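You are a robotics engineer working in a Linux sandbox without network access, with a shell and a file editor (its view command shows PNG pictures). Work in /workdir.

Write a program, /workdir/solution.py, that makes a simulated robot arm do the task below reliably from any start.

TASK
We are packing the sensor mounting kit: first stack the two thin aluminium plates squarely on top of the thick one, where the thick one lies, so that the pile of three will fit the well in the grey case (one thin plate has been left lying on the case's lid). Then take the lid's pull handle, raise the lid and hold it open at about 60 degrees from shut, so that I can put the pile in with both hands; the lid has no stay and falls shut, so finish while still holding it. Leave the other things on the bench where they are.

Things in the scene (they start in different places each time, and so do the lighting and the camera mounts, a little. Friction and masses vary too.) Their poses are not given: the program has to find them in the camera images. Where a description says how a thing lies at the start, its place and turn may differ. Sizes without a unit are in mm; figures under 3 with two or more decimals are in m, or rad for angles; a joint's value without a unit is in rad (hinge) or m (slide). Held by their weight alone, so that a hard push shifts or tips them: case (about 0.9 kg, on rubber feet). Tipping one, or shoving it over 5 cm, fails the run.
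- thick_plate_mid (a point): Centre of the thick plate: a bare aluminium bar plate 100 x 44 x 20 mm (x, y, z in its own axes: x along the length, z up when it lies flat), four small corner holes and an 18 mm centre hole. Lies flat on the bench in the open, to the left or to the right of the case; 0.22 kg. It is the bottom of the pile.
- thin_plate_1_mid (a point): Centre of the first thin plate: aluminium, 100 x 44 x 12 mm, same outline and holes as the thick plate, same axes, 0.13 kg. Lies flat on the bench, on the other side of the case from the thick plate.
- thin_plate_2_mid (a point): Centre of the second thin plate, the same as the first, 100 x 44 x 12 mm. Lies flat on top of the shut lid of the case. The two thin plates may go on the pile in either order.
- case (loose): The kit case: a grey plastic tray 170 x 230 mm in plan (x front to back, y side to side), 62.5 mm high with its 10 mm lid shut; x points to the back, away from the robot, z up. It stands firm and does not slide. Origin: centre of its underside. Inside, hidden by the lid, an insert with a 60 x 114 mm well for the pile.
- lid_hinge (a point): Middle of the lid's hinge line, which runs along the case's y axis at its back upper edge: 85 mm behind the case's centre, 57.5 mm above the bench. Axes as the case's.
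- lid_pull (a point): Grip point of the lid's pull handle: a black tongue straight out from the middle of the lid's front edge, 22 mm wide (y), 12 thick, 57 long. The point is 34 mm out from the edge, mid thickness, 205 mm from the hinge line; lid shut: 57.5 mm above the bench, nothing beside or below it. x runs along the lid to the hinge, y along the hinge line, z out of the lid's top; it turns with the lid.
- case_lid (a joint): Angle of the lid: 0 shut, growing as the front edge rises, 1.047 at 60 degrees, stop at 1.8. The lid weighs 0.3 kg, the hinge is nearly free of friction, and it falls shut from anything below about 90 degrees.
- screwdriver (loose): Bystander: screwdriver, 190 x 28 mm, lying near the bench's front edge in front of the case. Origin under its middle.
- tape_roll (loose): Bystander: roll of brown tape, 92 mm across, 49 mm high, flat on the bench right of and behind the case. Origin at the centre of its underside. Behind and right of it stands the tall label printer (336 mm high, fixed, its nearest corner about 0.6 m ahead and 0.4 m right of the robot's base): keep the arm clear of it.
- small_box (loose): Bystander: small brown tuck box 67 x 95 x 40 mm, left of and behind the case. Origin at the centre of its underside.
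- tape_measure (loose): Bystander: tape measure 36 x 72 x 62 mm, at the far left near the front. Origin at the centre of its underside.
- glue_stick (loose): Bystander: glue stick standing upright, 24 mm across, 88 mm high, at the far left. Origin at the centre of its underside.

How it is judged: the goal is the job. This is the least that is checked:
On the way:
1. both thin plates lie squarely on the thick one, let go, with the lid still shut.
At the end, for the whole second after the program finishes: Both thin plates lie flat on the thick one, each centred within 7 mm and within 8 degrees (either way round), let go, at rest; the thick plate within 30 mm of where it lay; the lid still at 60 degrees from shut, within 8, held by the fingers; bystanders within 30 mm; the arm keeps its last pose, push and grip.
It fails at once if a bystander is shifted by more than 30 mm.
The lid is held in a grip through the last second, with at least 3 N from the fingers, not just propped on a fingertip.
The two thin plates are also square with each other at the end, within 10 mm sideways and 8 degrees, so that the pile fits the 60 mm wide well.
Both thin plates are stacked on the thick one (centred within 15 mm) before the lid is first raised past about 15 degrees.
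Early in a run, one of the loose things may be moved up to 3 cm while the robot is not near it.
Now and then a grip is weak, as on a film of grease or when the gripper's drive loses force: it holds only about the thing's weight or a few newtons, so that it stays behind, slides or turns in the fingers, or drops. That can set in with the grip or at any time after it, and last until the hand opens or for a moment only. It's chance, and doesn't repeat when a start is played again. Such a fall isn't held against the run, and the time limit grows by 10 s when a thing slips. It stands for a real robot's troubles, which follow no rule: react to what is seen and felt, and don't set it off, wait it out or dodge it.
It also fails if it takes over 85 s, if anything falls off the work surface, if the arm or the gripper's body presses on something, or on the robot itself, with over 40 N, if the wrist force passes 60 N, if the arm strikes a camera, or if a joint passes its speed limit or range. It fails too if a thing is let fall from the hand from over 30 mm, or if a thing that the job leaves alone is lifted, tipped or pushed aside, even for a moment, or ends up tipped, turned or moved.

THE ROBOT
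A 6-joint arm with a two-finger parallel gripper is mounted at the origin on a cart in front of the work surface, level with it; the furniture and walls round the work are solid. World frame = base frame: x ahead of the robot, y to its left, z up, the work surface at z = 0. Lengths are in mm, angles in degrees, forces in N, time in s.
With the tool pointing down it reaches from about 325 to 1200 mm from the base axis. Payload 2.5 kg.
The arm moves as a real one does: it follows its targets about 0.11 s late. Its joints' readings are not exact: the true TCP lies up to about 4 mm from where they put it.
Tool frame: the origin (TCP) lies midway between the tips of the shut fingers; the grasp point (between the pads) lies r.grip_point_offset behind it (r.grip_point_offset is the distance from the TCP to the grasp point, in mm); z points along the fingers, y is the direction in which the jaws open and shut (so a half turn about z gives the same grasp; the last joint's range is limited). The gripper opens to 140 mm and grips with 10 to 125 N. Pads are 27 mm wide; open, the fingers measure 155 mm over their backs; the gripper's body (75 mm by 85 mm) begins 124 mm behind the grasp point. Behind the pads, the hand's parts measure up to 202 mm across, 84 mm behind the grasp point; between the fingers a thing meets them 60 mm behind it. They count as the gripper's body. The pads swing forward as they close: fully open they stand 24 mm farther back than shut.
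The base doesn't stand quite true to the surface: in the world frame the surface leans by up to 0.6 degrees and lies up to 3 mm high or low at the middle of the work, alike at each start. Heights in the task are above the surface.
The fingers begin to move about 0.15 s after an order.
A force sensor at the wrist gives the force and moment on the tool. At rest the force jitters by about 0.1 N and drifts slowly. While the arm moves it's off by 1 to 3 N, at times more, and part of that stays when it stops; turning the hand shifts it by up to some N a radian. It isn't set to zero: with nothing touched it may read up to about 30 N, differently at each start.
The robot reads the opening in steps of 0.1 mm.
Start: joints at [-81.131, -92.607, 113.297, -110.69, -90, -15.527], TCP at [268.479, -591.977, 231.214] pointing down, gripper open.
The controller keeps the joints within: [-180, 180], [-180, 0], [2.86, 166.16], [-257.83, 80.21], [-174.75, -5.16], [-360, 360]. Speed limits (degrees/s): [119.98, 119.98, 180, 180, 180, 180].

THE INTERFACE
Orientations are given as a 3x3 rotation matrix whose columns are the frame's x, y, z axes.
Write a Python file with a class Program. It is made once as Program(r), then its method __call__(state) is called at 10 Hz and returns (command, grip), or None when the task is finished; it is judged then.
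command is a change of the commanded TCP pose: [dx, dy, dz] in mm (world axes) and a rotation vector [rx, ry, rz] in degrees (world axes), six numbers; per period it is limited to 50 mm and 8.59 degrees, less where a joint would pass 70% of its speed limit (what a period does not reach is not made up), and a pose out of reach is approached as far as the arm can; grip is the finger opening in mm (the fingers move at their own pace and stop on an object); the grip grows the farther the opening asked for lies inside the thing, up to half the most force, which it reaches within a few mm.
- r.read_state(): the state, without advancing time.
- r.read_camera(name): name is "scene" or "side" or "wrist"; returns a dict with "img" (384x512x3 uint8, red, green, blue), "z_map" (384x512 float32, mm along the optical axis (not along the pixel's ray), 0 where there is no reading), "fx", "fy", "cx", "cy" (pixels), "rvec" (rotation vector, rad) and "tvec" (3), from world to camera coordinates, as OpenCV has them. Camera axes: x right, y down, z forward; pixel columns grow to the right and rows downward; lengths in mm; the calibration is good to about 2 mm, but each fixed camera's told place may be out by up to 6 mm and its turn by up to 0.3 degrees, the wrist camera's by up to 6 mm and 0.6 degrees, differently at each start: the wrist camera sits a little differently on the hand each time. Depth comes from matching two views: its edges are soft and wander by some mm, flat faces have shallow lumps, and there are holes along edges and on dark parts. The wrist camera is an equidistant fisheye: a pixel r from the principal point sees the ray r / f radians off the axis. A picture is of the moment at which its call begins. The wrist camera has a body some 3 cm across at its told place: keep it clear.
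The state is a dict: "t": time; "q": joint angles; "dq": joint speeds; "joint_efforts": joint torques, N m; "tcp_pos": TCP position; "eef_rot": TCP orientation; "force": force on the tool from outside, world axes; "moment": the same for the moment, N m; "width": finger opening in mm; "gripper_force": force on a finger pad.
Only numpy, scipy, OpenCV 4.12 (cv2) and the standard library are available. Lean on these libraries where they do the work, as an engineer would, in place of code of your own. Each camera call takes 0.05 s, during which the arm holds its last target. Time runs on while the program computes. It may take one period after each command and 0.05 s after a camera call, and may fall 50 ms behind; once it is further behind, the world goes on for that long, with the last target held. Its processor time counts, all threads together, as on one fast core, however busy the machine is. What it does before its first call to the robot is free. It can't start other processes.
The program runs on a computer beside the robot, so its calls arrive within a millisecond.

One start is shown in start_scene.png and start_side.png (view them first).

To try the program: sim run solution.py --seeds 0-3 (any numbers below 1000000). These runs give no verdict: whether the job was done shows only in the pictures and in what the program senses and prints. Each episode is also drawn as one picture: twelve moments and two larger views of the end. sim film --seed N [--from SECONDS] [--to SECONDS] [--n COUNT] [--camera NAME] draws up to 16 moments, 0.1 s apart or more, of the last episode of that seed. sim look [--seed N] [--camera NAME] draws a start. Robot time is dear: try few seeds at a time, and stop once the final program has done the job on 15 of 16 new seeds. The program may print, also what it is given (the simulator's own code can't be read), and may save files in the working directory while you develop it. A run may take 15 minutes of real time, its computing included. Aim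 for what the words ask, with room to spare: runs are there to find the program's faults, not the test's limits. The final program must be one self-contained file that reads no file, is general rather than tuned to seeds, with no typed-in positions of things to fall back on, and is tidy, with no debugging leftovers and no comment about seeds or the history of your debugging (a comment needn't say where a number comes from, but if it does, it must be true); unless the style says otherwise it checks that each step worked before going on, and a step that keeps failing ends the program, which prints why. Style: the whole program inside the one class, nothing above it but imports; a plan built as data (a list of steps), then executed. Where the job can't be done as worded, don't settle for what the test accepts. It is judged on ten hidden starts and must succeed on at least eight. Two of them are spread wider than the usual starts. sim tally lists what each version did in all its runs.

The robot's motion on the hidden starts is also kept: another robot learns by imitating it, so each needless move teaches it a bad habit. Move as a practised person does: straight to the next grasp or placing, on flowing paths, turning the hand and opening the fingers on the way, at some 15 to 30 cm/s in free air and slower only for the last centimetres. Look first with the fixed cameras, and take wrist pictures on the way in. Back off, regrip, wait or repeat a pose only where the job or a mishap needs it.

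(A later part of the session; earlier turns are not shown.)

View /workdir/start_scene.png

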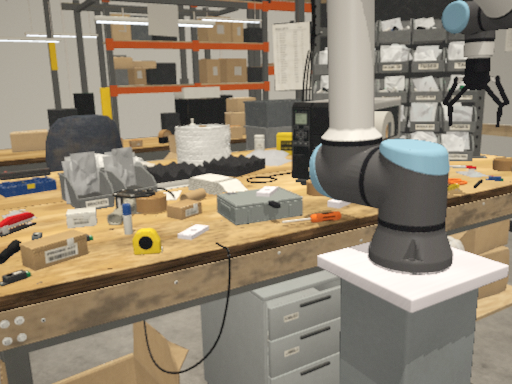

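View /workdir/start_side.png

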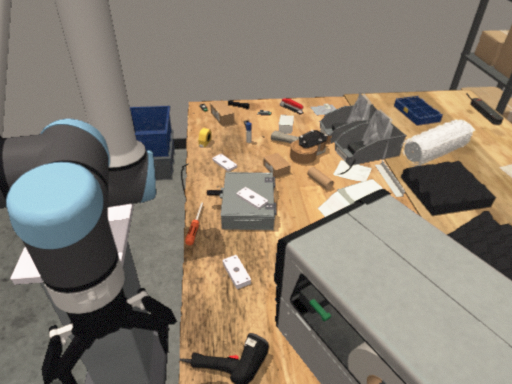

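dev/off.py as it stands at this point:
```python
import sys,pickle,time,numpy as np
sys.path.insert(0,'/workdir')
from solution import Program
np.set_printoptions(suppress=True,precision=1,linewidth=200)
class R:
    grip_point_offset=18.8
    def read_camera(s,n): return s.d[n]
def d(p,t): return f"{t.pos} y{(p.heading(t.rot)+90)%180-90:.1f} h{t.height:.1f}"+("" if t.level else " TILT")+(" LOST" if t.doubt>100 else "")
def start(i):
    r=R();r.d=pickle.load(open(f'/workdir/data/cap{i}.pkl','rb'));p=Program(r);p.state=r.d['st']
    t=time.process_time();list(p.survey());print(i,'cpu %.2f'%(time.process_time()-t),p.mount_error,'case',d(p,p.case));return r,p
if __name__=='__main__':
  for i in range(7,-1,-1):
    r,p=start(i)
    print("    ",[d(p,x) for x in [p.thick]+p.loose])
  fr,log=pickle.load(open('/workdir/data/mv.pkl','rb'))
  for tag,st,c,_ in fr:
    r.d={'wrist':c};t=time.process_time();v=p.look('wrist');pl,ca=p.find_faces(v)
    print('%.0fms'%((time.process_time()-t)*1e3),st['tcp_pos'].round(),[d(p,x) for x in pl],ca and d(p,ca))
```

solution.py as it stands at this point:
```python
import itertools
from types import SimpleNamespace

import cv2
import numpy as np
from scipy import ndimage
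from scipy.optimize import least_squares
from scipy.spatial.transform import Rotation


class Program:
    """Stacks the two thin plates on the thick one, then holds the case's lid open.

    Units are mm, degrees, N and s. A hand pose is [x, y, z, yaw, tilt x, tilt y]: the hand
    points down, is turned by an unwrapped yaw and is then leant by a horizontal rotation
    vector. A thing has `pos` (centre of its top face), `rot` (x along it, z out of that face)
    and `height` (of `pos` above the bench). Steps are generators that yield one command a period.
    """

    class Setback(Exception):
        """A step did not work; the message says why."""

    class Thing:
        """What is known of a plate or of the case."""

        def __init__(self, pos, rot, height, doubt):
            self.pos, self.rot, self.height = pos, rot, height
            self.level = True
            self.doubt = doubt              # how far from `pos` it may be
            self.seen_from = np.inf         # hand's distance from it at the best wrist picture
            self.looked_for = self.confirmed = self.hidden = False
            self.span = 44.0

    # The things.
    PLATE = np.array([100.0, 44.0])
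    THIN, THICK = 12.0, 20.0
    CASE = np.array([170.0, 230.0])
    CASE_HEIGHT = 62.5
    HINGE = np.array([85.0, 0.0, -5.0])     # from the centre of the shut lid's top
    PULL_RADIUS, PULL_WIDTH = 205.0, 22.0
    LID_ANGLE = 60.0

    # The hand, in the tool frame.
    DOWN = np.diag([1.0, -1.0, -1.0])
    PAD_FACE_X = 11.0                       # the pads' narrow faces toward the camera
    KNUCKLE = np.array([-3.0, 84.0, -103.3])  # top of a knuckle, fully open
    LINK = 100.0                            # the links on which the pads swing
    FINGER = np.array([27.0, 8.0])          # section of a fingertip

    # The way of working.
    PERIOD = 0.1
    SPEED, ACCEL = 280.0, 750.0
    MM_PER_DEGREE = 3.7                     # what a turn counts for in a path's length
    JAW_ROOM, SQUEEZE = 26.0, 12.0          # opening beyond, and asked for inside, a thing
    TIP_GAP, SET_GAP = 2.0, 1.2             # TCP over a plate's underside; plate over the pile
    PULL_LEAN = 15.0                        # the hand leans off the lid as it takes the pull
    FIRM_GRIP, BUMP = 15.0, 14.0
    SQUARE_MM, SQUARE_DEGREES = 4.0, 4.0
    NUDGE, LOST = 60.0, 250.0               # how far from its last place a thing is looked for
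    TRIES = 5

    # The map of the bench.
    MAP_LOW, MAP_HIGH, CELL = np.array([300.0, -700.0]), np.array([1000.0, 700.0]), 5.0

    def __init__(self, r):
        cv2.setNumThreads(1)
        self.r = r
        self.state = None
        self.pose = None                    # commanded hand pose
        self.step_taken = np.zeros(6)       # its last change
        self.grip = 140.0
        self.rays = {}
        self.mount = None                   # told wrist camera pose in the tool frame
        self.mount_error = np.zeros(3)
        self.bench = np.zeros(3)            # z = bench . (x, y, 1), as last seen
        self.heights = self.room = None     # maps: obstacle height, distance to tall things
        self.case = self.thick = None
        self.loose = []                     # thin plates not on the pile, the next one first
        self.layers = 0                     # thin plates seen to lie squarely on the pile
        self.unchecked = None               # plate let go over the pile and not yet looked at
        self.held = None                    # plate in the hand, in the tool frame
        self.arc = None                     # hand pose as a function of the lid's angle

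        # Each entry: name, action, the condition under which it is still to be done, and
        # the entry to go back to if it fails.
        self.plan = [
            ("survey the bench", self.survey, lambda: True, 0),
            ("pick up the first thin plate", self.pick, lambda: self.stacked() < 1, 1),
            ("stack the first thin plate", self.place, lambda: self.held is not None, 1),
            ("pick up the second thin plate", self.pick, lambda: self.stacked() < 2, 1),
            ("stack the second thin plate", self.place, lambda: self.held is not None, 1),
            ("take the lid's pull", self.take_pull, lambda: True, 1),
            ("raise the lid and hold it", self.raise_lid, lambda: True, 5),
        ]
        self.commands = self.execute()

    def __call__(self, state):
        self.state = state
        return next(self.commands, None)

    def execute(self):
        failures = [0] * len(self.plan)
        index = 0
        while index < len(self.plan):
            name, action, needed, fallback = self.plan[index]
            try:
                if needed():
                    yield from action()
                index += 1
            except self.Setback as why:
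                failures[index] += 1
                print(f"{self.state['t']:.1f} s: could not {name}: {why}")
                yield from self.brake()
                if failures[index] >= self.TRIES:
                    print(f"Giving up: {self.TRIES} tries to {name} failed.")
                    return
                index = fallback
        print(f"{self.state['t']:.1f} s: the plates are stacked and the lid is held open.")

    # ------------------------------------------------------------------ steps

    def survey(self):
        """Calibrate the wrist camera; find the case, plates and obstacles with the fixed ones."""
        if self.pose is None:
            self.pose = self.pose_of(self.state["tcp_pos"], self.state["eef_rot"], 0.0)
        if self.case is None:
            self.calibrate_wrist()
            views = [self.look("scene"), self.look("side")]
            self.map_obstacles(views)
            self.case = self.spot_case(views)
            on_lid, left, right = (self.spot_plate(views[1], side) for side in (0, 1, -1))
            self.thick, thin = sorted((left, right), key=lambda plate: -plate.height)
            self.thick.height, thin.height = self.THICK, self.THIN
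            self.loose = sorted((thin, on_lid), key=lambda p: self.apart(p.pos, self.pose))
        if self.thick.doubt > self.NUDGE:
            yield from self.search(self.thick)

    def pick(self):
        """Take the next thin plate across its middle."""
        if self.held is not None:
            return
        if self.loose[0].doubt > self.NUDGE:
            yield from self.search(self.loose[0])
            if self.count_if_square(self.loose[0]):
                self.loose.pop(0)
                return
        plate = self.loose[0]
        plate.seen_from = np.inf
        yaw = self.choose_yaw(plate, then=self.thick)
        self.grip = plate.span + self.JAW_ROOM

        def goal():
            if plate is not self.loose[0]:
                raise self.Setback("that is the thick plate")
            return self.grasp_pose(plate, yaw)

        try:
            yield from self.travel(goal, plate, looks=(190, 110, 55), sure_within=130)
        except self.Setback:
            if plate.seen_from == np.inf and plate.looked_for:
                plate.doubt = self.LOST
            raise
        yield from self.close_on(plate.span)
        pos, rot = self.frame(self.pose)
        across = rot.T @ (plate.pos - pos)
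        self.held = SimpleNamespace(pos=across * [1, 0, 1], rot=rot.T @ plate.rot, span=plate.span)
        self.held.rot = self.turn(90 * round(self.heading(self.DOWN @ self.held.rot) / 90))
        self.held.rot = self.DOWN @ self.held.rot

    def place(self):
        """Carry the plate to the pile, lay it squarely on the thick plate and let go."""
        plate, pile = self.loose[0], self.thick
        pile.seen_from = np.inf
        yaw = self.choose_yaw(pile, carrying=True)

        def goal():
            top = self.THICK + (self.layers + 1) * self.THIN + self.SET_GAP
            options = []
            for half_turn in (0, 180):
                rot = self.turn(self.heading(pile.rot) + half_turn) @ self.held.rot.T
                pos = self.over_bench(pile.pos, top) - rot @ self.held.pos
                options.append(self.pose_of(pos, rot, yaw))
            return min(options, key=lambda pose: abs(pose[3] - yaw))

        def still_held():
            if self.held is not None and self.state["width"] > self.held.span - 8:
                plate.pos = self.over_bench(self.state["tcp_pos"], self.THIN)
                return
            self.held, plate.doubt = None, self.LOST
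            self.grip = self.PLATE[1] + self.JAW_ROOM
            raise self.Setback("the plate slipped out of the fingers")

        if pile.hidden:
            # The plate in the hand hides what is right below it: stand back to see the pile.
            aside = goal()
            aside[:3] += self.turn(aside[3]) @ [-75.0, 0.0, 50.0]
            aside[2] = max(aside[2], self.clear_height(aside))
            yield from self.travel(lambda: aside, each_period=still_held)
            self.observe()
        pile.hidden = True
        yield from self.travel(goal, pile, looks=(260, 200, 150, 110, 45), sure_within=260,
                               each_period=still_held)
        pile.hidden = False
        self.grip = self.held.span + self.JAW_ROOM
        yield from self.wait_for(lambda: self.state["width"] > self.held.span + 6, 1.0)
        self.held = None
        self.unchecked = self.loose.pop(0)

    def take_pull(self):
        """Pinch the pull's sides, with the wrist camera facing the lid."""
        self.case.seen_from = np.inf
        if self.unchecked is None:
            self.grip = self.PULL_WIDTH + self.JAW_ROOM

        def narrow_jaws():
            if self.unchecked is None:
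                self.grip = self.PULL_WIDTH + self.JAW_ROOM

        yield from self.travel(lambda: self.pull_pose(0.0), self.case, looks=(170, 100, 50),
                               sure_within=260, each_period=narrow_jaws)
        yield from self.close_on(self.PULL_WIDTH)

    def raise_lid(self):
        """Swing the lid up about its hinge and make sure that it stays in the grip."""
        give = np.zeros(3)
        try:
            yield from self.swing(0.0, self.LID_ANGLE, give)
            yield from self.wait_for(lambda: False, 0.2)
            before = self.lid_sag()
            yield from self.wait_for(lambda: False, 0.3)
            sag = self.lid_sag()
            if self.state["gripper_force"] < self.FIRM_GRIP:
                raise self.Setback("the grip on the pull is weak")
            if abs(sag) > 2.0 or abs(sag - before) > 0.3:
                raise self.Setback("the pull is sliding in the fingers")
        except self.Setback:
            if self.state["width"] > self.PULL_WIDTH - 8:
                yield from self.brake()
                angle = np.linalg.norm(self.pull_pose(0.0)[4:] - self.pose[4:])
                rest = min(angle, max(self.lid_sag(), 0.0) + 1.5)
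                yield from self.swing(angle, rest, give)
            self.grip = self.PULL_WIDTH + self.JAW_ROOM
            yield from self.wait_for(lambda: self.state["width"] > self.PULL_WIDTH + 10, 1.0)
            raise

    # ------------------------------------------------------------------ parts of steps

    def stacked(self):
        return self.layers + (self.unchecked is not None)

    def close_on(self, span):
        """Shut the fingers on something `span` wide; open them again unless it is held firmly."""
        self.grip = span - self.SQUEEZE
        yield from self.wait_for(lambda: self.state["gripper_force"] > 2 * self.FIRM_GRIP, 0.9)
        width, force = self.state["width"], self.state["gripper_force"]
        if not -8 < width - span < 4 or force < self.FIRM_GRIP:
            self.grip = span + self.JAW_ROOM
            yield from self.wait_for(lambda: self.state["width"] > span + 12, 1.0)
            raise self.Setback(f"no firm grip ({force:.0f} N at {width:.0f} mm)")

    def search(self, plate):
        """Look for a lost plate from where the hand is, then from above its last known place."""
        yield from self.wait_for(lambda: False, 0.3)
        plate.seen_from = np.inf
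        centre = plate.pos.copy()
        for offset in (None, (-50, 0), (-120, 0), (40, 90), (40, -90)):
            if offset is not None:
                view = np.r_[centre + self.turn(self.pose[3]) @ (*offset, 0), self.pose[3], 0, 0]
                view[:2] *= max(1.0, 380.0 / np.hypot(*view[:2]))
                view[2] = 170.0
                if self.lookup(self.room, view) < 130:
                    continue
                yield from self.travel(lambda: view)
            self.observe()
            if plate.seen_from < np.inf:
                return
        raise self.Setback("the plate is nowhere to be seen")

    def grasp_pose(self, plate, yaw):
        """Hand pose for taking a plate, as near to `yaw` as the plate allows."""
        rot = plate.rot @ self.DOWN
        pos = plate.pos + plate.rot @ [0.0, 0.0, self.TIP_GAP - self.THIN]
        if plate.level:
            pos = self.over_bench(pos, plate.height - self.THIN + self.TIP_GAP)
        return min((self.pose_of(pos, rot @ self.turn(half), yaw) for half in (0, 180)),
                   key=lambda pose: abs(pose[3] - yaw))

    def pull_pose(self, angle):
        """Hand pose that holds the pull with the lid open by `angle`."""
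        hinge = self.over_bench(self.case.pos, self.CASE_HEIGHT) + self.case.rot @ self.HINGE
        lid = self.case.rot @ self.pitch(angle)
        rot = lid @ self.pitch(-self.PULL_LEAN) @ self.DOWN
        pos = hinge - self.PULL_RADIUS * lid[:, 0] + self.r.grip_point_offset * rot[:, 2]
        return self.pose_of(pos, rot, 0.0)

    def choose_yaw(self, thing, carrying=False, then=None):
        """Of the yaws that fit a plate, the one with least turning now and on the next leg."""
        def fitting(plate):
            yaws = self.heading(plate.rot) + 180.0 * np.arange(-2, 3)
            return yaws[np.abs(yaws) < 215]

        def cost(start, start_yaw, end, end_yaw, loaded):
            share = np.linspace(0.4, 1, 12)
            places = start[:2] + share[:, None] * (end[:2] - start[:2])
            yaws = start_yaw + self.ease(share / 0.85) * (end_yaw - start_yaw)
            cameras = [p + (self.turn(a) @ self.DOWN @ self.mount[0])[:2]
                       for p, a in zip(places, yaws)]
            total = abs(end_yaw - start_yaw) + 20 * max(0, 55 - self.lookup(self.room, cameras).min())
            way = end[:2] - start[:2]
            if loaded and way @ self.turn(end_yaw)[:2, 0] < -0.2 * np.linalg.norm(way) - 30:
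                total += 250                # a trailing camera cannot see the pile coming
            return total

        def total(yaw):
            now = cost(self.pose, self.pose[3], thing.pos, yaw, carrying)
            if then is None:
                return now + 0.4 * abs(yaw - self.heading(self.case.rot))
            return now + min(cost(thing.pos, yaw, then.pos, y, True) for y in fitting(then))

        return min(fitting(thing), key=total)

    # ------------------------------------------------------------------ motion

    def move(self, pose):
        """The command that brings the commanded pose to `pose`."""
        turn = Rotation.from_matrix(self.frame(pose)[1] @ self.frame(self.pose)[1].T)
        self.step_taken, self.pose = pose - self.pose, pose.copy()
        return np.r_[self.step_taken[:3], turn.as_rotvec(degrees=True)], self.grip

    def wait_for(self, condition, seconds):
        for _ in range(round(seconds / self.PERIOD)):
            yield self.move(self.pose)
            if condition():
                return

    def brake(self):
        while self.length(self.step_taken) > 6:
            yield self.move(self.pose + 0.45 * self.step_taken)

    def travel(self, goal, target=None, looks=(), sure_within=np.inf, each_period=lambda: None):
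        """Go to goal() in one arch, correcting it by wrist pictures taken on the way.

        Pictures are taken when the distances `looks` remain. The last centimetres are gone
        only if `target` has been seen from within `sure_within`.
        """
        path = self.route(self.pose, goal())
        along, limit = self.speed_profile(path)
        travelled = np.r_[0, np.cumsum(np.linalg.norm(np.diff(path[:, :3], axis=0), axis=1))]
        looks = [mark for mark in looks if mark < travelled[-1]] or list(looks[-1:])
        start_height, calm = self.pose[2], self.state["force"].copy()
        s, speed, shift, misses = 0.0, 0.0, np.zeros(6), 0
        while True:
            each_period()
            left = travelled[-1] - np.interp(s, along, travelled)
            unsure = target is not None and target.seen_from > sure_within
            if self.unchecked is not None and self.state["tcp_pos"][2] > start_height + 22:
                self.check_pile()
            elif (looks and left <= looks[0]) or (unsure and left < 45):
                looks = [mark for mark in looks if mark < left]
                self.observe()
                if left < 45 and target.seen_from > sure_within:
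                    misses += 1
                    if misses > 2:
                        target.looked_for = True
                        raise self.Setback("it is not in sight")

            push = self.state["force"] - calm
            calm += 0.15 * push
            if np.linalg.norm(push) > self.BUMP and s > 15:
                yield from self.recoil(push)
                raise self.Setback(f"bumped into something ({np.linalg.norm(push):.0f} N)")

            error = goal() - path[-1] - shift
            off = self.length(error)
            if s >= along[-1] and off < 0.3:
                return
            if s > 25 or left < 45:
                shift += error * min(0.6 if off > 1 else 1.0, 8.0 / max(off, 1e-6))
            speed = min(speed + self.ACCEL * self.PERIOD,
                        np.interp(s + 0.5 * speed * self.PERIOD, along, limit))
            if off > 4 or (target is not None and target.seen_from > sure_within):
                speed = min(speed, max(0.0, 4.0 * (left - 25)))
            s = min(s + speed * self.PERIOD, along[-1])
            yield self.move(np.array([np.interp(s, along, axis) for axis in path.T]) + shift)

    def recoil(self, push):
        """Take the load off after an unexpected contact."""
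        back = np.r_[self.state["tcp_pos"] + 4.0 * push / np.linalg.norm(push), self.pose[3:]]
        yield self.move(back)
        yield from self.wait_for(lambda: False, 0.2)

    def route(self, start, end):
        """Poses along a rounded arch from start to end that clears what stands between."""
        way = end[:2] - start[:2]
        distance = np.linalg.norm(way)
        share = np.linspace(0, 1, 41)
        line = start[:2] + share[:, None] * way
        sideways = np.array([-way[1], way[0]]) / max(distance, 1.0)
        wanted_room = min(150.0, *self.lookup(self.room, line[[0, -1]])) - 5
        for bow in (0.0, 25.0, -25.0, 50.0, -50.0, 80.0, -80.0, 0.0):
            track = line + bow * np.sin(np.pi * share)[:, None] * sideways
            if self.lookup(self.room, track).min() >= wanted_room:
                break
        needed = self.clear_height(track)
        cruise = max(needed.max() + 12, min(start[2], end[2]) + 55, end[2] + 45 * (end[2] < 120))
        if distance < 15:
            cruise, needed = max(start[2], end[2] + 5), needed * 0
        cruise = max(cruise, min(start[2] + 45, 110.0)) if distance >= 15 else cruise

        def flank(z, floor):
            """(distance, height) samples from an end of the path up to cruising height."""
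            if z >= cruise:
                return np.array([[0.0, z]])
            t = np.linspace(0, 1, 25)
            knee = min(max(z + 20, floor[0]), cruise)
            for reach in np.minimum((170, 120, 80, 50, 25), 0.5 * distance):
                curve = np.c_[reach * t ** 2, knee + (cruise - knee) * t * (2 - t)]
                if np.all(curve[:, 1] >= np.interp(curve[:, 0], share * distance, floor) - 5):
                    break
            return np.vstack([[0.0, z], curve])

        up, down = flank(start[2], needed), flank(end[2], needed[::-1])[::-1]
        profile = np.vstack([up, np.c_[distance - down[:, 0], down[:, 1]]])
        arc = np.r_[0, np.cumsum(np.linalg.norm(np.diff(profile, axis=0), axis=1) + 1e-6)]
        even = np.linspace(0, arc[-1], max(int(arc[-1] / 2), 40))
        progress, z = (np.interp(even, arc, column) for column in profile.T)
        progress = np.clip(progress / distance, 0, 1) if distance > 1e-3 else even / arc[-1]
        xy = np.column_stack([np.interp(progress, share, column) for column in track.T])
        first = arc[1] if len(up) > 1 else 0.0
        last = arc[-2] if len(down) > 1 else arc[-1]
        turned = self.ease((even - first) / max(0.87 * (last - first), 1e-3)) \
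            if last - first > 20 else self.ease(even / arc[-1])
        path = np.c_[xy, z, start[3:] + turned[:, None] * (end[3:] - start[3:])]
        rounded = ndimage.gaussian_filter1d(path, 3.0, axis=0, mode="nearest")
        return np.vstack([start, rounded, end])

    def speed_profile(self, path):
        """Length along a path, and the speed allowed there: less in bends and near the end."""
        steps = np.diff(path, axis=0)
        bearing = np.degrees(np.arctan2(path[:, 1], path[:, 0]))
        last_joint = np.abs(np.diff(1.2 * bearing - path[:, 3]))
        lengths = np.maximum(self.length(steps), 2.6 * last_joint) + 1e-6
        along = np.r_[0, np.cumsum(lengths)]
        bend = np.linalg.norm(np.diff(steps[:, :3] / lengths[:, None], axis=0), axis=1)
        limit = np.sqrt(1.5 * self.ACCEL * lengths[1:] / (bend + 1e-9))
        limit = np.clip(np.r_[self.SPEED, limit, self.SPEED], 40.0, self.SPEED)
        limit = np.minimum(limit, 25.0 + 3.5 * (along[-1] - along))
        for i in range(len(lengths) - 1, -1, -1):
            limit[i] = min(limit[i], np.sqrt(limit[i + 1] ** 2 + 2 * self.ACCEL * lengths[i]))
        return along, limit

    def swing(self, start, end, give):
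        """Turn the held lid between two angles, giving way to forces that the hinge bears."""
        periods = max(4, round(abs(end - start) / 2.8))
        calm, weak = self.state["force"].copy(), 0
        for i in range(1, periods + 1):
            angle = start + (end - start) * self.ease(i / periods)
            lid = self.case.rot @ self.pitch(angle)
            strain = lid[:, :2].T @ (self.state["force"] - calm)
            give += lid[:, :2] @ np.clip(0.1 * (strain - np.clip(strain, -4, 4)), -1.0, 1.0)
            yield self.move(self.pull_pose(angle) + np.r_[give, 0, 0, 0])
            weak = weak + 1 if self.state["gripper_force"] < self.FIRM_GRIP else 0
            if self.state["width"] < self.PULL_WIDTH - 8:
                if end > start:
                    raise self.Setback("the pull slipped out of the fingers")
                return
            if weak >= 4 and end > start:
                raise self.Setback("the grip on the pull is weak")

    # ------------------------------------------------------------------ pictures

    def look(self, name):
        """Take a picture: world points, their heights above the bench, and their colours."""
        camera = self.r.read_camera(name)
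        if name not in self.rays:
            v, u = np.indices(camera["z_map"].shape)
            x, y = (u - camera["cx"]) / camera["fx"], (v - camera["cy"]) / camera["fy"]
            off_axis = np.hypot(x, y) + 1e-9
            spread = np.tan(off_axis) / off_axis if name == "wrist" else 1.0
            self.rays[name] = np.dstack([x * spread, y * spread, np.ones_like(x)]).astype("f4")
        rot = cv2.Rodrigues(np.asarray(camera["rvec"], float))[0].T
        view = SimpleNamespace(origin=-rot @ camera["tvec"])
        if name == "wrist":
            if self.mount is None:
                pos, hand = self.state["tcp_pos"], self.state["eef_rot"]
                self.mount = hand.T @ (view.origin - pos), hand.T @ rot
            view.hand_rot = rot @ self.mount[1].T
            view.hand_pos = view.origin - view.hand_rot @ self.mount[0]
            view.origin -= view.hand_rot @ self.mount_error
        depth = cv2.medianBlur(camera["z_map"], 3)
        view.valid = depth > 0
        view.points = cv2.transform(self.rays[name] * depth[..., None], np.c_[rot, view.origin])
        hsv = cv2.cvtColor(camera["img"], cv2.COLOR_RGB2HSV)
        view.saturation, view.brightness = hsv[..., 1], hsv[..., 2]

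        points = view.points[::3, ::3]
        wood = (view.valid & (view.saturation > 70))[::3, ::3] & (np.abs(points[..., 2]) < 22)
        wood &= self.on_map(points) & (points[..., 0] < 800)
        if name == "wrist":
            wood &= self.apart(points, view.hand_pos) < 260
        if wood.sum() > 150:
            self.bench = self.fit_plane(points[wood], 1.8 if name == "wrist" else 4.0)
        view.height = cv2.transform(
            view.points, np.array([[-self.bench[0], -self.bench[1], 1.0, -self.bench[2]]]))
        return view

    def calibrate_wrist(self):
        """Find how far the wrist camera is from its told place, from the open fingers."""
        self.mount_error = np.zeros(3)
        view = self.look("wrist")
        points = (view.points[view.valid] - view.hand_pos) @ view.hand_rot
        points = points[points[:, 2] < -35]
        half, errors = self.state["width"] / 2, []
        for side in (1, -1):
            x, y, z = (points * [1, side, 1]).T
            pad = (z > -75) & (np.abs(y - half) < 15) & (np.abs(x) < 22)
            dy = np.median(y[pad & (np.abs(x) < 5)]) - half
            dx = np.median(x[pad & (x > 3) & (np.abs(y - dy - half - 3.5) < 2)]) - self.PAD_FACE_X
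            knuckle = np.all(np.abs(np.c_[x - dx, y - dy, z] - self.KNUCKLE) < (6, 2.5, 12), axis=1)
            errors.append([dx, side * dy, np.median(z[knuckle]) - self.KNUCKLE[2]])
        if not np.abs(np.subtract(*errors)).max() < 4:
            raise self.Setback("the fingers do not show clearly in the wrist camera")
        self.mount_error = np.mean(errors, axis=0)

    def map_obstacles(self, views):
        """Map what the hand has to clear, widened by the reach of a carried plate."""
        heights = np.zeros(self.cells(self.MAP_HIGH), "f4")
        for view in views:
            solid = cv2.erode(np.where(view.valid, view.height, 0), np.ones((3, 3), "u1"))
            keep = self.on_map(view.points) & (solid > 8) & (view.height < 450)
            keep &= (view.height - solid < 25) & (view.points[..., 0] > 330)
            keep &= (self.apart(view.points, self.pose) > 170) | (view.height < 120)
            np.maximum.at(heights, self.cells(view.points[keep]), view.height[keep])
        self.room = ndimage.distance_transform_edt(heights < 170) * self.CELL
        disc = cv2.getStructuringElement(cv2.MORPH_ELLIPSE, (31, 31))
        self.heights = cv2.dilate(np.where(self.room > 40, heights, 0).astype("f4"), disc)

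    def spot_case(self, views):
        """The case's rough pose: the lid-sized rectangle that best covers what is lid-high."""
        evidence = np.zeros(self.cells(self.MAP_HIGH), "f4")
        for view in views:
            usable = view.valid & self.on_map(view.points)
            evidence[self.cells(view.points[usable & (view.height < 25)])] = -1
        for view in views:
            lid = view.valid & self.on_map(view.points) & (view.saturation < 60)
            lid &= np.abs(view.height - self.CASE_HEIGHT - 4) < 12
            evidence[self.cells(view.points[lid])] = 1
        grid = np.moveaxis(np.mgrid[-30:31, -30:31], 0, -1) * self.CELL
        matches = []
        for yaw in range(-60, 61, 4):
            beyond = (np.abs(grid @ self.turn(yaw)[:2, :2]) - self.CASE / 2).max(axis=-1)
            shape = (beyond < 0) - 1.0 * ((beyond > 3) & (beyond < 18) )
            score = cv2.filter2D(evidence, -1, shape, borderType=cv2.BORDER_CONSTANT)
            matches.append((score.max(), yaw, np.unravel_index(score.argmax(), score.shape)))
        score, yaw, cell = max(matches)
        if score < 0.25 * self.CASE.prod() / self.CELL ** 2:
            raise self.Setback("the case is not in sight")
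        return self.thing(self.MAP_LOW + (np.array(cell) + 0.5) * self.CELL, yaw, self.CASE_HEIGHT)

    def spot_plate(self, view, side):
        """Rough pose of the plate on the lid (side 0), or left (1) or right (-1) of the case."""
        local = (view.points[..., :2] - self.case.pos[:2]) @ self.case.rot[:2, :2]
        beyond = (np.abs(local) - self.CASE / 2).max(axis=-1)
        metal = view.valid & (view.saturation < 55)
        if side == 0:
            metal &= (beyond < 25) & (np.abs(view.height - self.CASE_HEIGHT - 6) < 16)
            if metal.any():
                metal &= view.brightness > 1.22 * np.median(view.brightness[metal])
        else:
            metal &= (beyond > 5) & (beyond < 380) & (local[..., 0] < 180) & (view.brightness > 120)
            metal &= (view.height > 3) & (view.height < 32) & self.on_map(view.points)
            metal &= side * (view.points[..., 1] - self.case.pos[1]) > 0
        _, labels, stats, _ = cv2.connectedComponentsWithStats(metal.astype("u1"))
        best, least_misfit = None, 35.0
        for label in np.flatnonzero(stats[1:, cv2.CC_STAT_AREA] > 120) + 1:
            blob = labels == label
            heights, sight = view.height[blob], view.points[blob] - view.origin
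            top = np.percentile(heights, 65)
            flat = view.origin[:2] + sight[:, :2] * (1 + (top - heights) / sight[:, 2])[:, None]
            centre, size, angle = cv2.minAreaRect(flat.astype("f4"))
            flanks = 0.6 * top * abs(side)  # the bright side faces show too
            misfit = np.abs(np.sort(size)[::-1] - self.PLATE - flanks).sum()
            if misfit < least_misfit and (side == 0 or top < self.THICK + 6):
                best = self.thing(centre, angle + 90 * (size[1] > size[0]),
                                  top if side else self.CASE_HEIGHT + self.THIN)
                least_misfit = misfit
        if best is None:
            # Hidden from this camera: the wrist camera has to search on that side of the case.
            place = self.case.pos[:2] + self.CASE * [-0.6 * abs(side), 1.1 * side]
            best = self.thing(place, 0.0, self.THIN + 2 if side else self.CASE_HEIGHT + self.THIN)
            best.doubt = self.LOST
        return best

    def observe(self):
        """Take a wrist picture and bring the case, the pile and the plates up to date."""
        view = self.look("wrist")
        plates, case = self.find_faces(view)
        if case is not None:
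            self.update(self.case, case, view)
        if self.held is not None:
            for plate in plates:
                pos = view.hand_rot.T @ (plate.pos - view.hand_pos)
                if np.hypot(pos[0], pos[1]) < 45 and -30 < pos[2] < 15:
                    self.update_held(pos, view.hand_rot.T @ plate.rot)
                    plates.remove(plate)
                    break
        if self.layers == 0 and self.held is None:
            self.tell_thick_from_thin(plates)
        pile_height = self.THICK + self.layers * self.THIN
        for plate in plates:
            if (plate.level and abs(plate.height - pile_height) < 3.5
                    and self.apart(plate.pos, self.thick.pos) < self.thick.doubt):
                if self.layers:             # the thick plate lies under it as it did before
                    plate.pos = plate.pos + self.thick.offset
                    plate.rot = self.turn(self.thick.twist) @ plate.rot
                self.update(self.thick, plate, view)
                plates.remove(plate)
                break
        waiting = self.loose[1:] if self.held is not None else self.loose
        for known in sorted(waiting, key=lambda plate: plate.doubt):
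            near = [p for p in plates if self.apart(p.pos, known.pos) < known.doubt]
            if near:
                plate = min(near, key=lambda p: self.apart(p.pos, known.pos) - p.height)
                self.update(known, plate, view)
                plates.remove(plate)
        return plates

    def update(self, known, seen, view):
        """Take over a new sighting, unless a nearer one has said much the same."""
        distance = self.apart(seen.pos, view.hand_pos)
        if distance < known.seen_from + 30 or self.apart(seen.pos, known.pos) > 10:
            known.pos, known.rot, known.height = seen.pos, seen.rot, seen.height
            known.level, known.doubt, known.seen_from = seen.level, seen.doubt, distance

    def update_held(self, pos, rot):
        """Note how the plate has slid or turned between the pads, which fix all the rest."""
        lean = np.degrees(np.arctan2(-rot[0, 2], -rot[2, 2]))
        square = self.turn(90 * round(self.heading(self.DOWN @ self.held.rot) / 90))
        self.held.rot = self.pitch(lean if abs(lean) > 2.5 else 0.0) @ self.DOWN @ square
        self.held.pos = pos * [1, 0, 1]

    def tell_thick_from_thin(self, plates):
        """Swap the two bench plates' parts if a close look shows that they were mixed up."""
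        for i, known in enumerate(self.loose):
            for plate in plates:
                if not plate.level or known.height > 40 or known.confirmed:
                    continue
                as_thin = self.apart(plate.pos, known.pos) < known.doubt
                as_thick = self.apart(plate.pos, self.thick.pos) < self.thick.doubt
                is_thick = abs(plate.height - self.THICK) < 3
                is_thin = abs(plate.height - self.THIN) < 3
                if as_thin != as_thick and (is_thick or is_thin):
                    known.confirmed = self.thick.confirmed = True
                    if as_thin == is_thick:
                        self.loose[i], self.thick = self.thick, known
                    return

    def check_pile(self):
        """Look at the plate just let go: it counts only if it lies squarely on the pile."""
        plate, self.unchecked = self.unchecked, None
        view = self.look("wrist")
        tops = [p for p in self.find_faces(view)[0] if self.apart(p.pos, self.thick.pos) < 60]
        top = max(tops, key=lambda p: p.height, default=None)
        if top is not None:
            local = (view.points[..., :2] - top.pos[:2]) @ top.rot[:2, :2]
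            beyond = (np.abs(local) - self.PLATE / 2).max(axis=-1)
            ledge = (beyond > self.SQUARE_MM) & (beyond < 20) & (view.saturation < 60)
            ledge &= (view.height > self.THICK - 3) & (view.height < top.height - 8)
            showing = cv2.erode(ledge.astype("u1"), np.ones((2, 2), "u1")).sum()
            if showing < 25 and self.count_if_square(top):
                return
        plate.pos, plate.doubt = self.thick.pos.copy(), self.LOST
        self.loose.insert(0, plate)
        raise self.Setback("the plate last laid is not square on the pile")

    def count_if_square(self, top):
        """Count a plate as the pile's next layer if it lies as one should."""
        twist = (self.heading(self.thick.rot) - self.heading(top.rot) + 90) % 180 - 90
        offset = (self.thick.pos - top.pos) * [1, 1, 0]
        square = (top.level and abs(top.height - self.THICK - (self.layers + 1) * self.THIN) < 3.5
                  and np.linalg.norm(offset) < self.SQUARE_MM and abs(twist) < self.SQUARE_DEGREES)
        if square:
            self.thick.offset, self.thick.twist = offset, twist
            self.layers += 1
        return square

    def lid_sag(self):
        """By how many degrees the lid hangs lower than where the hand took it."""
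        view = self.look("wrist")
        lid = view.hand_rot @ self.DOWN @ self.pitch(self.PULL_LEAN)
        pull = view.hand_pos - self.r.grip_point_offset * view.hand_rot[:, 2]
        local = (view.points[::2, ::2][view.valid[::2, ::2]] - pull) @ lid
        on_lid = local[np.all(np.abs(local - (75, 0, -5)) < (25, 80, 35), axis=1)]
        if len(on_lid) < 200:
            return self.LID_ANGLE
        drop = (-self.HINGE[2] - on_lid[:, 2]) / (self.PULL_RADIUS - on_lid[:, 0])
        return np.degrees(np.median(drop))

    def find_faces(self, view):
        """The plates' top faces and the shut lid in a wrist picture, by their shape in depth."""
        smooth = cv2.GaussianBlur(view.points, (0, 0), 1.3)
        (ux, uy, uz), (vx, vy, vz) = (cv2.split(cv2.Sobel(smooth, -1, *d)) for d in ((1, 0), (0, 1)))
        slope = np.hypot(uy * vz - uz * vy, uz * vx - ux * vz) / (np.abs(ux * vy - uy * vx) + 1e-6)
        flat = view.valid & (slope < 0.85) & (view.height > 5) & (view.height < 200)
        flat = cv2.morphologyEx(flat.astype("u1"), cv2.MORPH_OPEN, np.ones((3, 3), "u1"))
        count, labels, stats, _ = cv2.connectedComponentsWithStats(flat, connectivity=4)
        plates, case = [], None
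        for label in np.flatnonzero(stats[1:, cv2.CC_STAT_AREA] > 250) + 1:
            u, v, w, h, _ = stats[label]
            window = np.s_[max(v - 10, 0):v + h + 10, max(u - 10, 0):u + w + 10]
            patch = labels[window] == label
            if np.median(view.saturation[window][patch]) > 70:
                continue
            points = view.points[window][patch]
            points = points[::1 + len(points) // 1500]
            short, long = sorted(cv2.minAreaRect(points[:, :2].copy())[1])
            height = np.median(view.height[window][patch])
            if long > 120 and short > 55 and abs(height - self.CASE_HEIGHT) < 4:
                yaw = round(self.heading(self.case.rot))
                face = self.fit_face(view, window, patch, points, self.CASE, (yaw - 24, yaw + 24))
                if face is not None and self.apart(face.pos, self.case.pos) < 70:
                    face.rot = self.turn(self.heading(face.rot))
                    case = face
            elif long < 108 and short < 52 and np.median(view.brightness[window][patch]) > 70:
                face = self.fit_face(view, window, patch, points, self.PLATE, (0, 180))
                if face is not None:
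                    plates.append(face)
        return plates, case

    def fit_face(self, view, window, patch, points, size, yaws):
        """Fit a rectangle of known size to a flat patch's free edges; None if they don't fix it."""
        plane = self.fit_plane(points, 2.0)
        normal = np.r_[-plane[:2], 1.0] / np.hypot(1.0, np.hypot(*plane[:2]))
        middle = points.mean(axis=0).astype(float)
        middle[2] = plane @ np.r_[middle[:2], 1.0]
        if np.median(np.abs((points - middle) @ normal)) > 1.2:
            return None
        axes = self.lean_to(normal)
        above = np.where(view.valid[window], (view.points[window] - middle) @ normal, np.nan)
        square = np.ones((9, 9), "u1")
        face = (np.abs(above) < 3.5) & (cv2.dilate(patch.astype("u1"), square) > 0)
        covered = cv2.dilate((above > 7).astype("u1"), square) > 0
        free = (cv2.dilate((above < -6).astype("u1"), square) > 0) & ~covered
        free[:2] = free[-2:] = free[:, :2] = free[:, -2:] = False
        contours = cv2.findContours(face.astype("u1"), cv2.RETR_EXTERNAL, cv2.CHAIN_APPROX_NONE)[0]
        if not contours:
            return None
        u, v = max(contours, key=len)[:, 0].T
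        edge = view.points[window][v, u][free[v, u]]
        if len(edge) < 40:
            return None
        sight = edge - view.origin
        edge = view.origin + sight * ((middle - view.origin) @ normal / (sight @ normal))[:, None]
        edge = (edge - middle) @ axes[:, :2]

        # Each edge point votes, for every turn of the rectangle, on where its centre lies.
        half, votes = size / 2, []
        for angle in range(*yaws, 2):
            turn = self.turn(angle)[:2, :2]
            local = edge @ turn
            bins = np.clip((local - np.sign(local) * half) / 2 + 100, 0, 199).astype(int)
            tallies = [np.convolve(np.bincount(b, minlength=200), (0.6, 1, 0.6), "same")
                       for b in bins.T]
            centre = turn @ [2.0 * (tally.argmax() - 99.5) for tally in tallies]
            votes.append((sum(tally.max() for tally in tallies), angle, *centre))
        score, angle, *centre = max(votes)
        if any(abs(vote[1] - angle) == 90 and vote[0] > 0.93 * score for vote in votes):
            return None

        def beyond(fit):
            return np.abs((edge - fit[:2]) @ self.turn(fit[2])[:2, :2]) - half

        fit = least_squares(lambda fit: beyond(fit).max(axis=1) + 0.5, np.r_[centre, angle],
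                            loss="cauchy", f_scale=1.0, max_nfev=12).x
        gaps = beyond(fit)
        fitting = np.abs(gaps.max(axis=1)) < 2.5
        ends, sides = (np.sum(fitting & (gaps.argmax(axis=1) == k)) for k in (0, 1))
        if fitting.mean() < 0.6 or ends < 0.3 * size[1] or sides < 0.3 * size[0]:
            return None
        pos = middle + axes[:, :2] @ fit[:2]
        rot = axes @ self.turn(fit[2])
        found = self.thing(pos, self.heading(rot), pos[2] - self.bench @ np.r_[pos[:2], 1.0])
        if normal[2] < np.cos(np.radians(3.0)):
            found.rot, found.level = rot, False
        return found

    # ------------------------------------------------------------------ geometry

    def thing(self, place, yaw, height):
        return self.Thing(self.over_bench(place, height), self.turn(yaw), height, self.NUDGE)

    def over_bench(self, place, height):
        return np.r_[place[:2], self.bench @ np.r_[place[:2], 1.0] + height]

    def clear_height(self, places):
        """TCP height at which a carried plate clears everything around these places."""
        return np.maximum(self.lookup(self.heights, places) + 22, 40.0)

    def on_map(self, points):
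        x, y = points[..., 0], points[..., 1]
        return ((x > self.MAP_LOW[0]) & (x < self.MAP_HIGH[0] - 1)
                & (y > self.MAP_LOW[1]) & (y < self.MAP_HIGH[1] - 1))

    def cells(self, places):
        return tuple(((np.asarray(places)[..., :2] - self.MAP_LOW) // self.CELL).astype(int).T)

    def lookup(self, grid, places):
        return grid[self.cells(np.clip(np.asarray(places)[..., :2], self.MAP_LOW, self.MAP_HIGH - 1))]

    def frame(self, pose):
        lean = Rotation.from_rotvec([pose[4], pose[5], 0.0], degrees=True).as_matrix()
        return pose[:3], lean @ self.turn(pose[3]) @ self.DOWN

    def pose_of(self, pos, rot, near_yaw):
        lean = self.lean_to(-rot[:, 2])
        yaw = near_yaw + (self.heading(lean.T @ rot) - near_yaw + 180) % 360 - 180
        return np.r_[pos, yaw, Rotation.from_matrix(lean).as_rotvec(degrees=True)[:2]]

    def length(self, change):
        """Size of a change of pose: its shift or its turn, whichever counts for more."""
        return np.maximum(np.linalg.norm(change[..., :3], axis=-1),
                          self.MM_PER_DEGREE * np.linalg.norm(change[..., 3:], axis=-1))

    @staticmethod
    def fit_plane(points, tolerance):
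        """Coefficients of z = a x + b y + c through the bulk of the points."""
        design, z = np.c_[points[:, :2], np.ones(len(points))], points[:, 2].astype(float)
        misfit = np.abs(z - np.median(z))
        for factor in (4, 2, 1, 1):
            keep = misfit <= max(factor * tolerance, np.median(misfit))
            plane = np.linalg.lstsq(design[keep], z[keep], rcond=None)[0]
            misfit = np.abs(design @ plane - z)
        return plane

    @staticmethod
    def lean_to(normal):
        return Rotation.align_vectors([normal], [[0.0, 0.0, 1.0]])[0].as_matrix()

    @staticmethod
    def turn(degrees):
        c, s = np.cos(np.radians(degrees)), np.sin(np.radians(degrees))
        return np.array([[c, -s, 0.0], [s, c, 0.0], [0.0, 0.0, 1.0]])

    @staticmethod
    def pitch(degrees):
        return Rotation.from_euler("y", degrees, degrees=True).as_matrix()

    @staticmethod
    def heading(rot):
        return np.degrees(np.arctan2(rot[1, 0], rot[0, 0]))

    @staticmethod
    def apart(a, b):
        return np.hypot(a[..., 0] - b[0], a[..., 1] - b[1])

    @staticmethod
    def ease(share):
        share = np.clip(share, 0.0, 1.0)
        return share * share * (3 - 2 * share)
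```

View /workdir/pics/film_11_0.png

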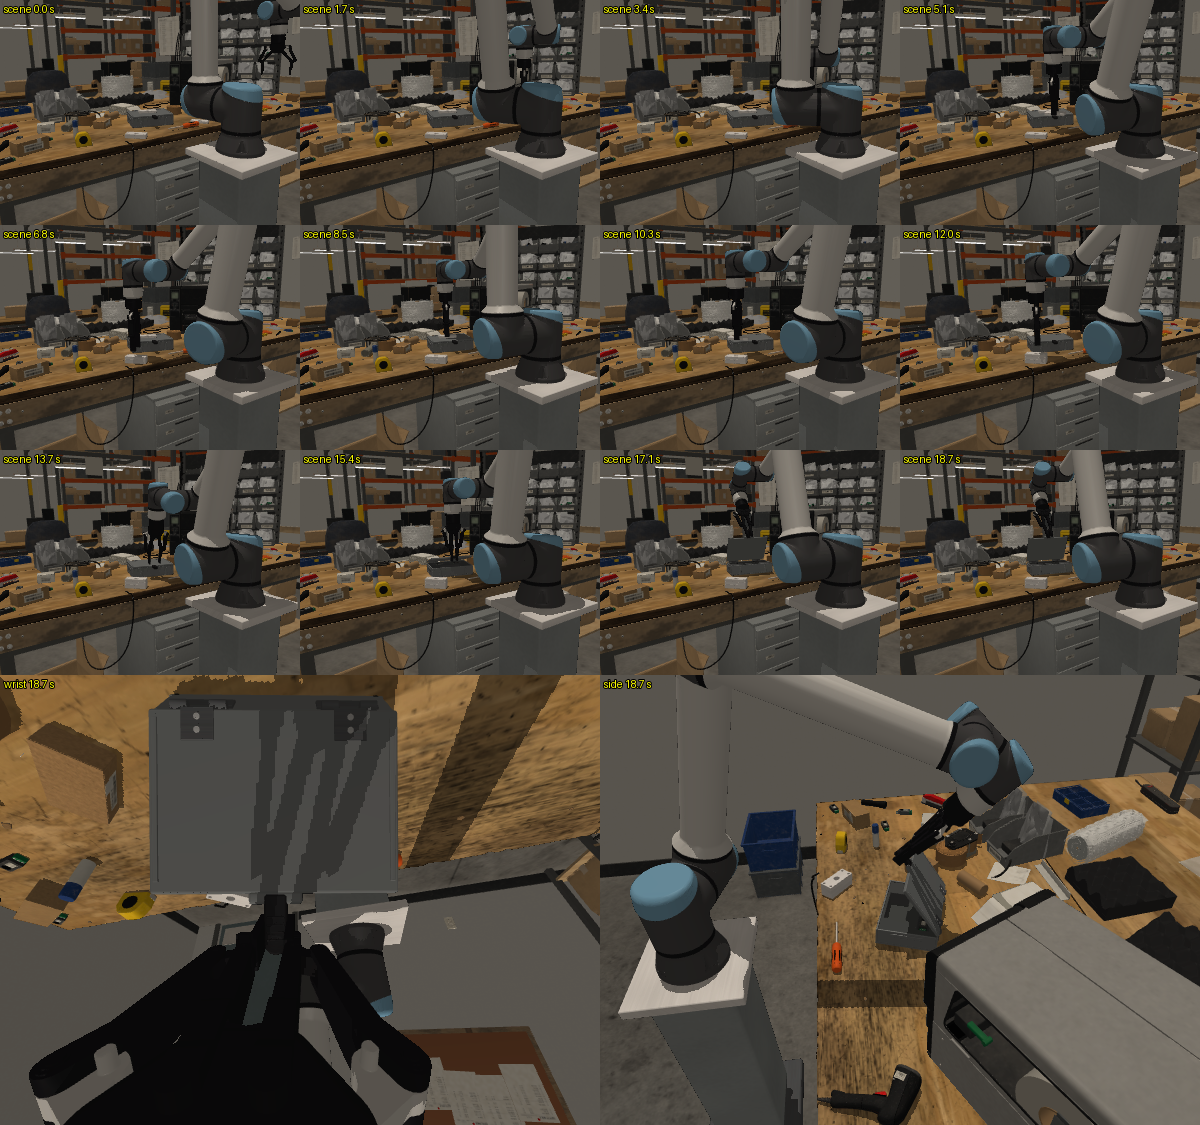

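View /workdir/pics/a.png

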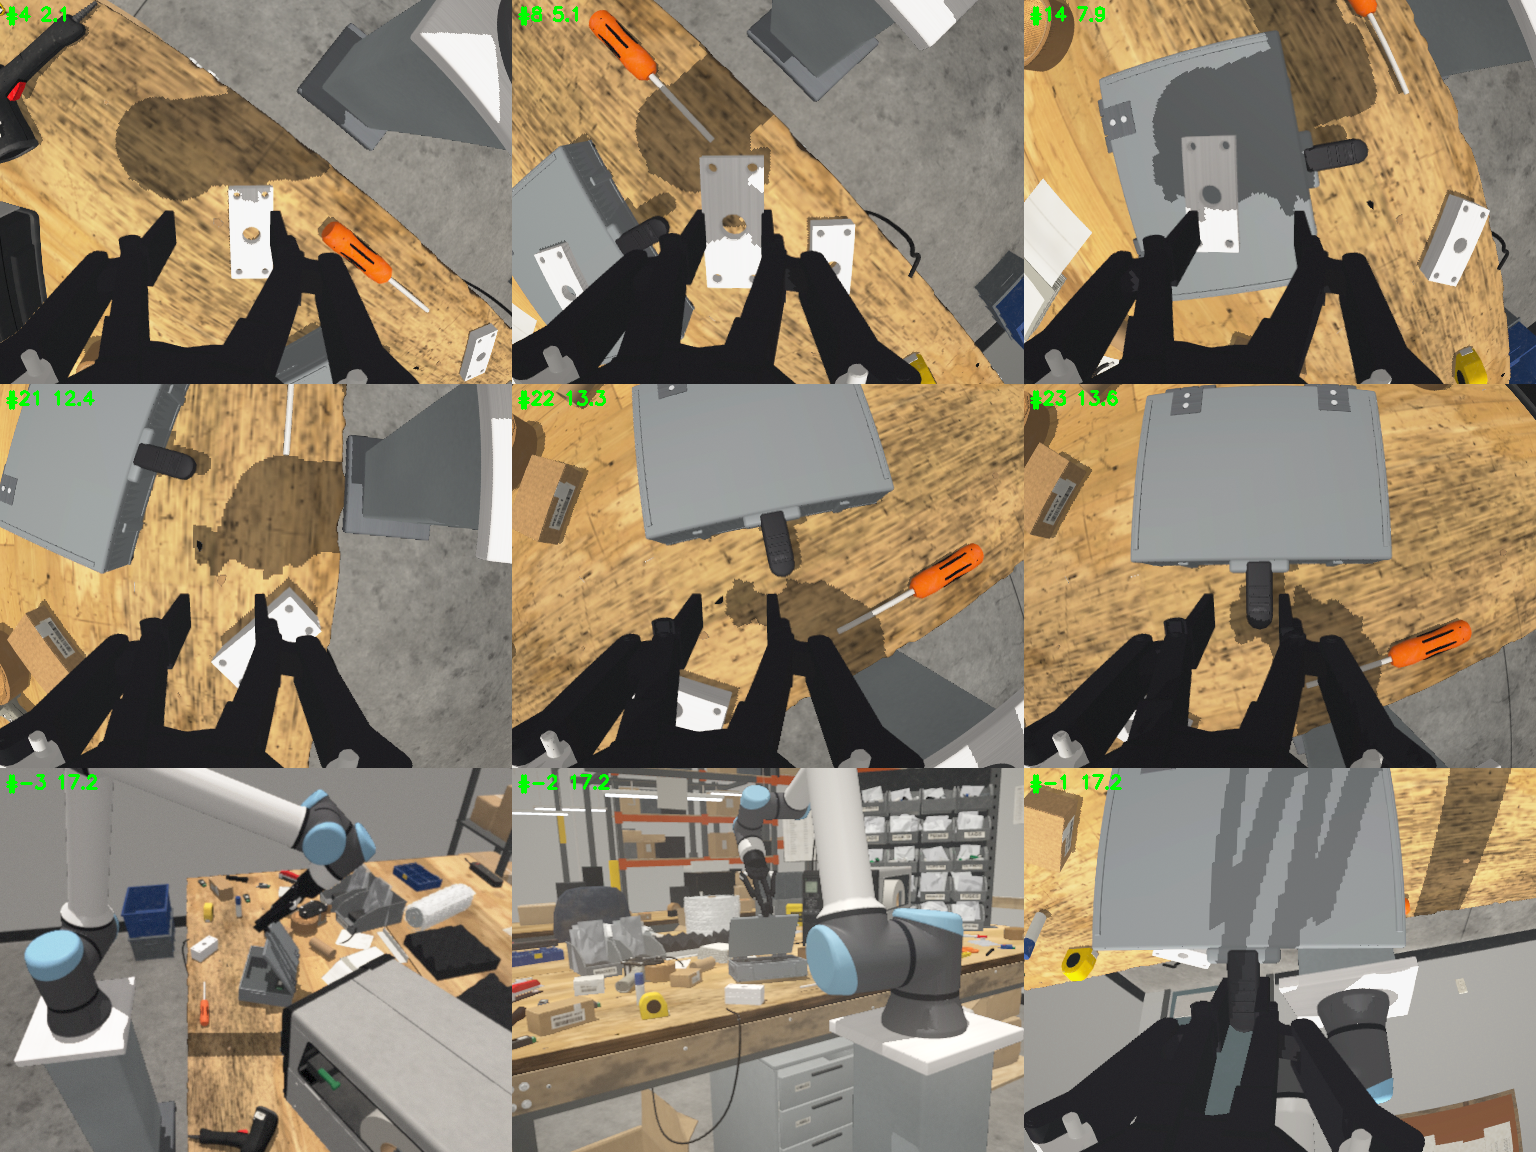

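```bash
cd /workdir; cat > dev/rp.py <<'E'
import sys,pickle,numpy as np,cv2
np.set_printoptions(suppress=True,precision=1,linewidth=200)
def load(run,dbg=True):
    src=open('/workdir/solution.py').read()
    if dbg:
        L=src.split('\n');a=[i for i,l in enumerate(L) if 'def fit_face' in l][0]
        for i in range(a,a+70):
            if L[i].strip()=='return None': L[i]=L[i].replace('return None',"print('    rej',%r,middle,size,{k:v for k,v in locals().items() if k in('ends','sides','score','angle')},len(locals().get('edge',[])),locals().get('fitting',np.zeros(1)).mean()); return None"%L[i-1].strip()[:40])
        src='\n'.join(L)
    g={};exec(src,g)
    fr,log=pickle.load(open(f'/workdir/data/run{run}.pkl','rb'))
    class R:
        grip_point_offset=18.8
        def read_camera(s,n): return s.d[n]
    r=R();r.d={n:c for n,t,c in fr[:3]};p=g['Program'](r);p.state=log[0][0];next(p.survey(),None)
    return p,r,fr,log
def d(p,t): return f"{t.pos} y{(p.heading(t.rot)+90)%180-90:.1f} h{t.height:.1f}"+("" if t.level else " TILT")
if __name__=='__main__':
    p,r,fr,log=load(sys.argv[1])
    for k in sys.argv[2:]:
        r.d={'wrist':fr[int(k)][2]};v=p.look('wrist');pl,c=p.find_faces(v);print(k,[d(p,x) for x in pl],c and d(p,c))
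    cv2.imwrite('/workdir/pics/b.png',cv2.resize(np.hstack([np.clip(p.room.T[::-1],0,255),np.clip(p.heights.T[::-1]*2,0,255)]).astype('u1'),None,fx=3,fy=3))
E
python3 dev/rp.py 1 4 8 14 22 23
```

View /workdir/pics/b.png

```text
    rej if fitting.mean() < 0.6 or ends < 0.3 *  [ 440.5 -177.5   14.7] [100.  44.] {'ends': np.int64(55), 'sides': np.int64(89), 'angle': 38, 'score': np.float64(122.19999999999999)} 261 0.5517241379310345
    rej if len(edge) < 40: [524.4 -25.9  66.4] [100.  44.] {} 35 0.0
4 [] None
    rej if any(abs(vote[1] - angle) == 90 and vo [380.  239.9  25.2] [100.  44.] {'angle': 46, 'score': np.float64(91.6)} 137 0.0
    rej if len(edge) < 40: [818.5  28.9  18. ] [100.  44.] {} 0 0.0
8 ['[412.2 133.3 110.2] y46.5 h105.3'] [602.7  61.8  68. ] y-15.5 h63.0
    rej if fitting.mean() < 0.6 or ends < 0.3 *  [586.8  41.1  66.8] [170. 230.] {'ends': np.int64(239), 'sides': np.int64(177), 'angle': -16, 'score': np.float64(348.6)} 722 0.5761772853185596
14 ['[605.6  71.   78.9] y63.3 h74.9'] None
    rej if fitting.mean() < 0.6 or ends < 0.3 *  [578.7  71.4  65.4] [170. 230.] {'ends': np.int64(194), 'sides': np.int64(147), 'angle': -16, 'score': np.float64(314.20000000000005)} 614 0.5553745928338762
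    rej if any(abs(vote[1] - angle) == 90 and vo [385.2 231.8  49.8] [100.  44.] {'angle': 136, 'score': np.float64(49.400000000000006)} 79 0.0
22 [] None
    rej if fitting.mean() < 0.6 or ends < 0.3 *  [589.3  60.4  65.2] [170. 230.] {'ends': np.int64(317), 'sides': np.int64(165), 'angle': -16, 'score': np.float64(409.79999999999995)} 885 0.5446327683615819
23 [] None
```

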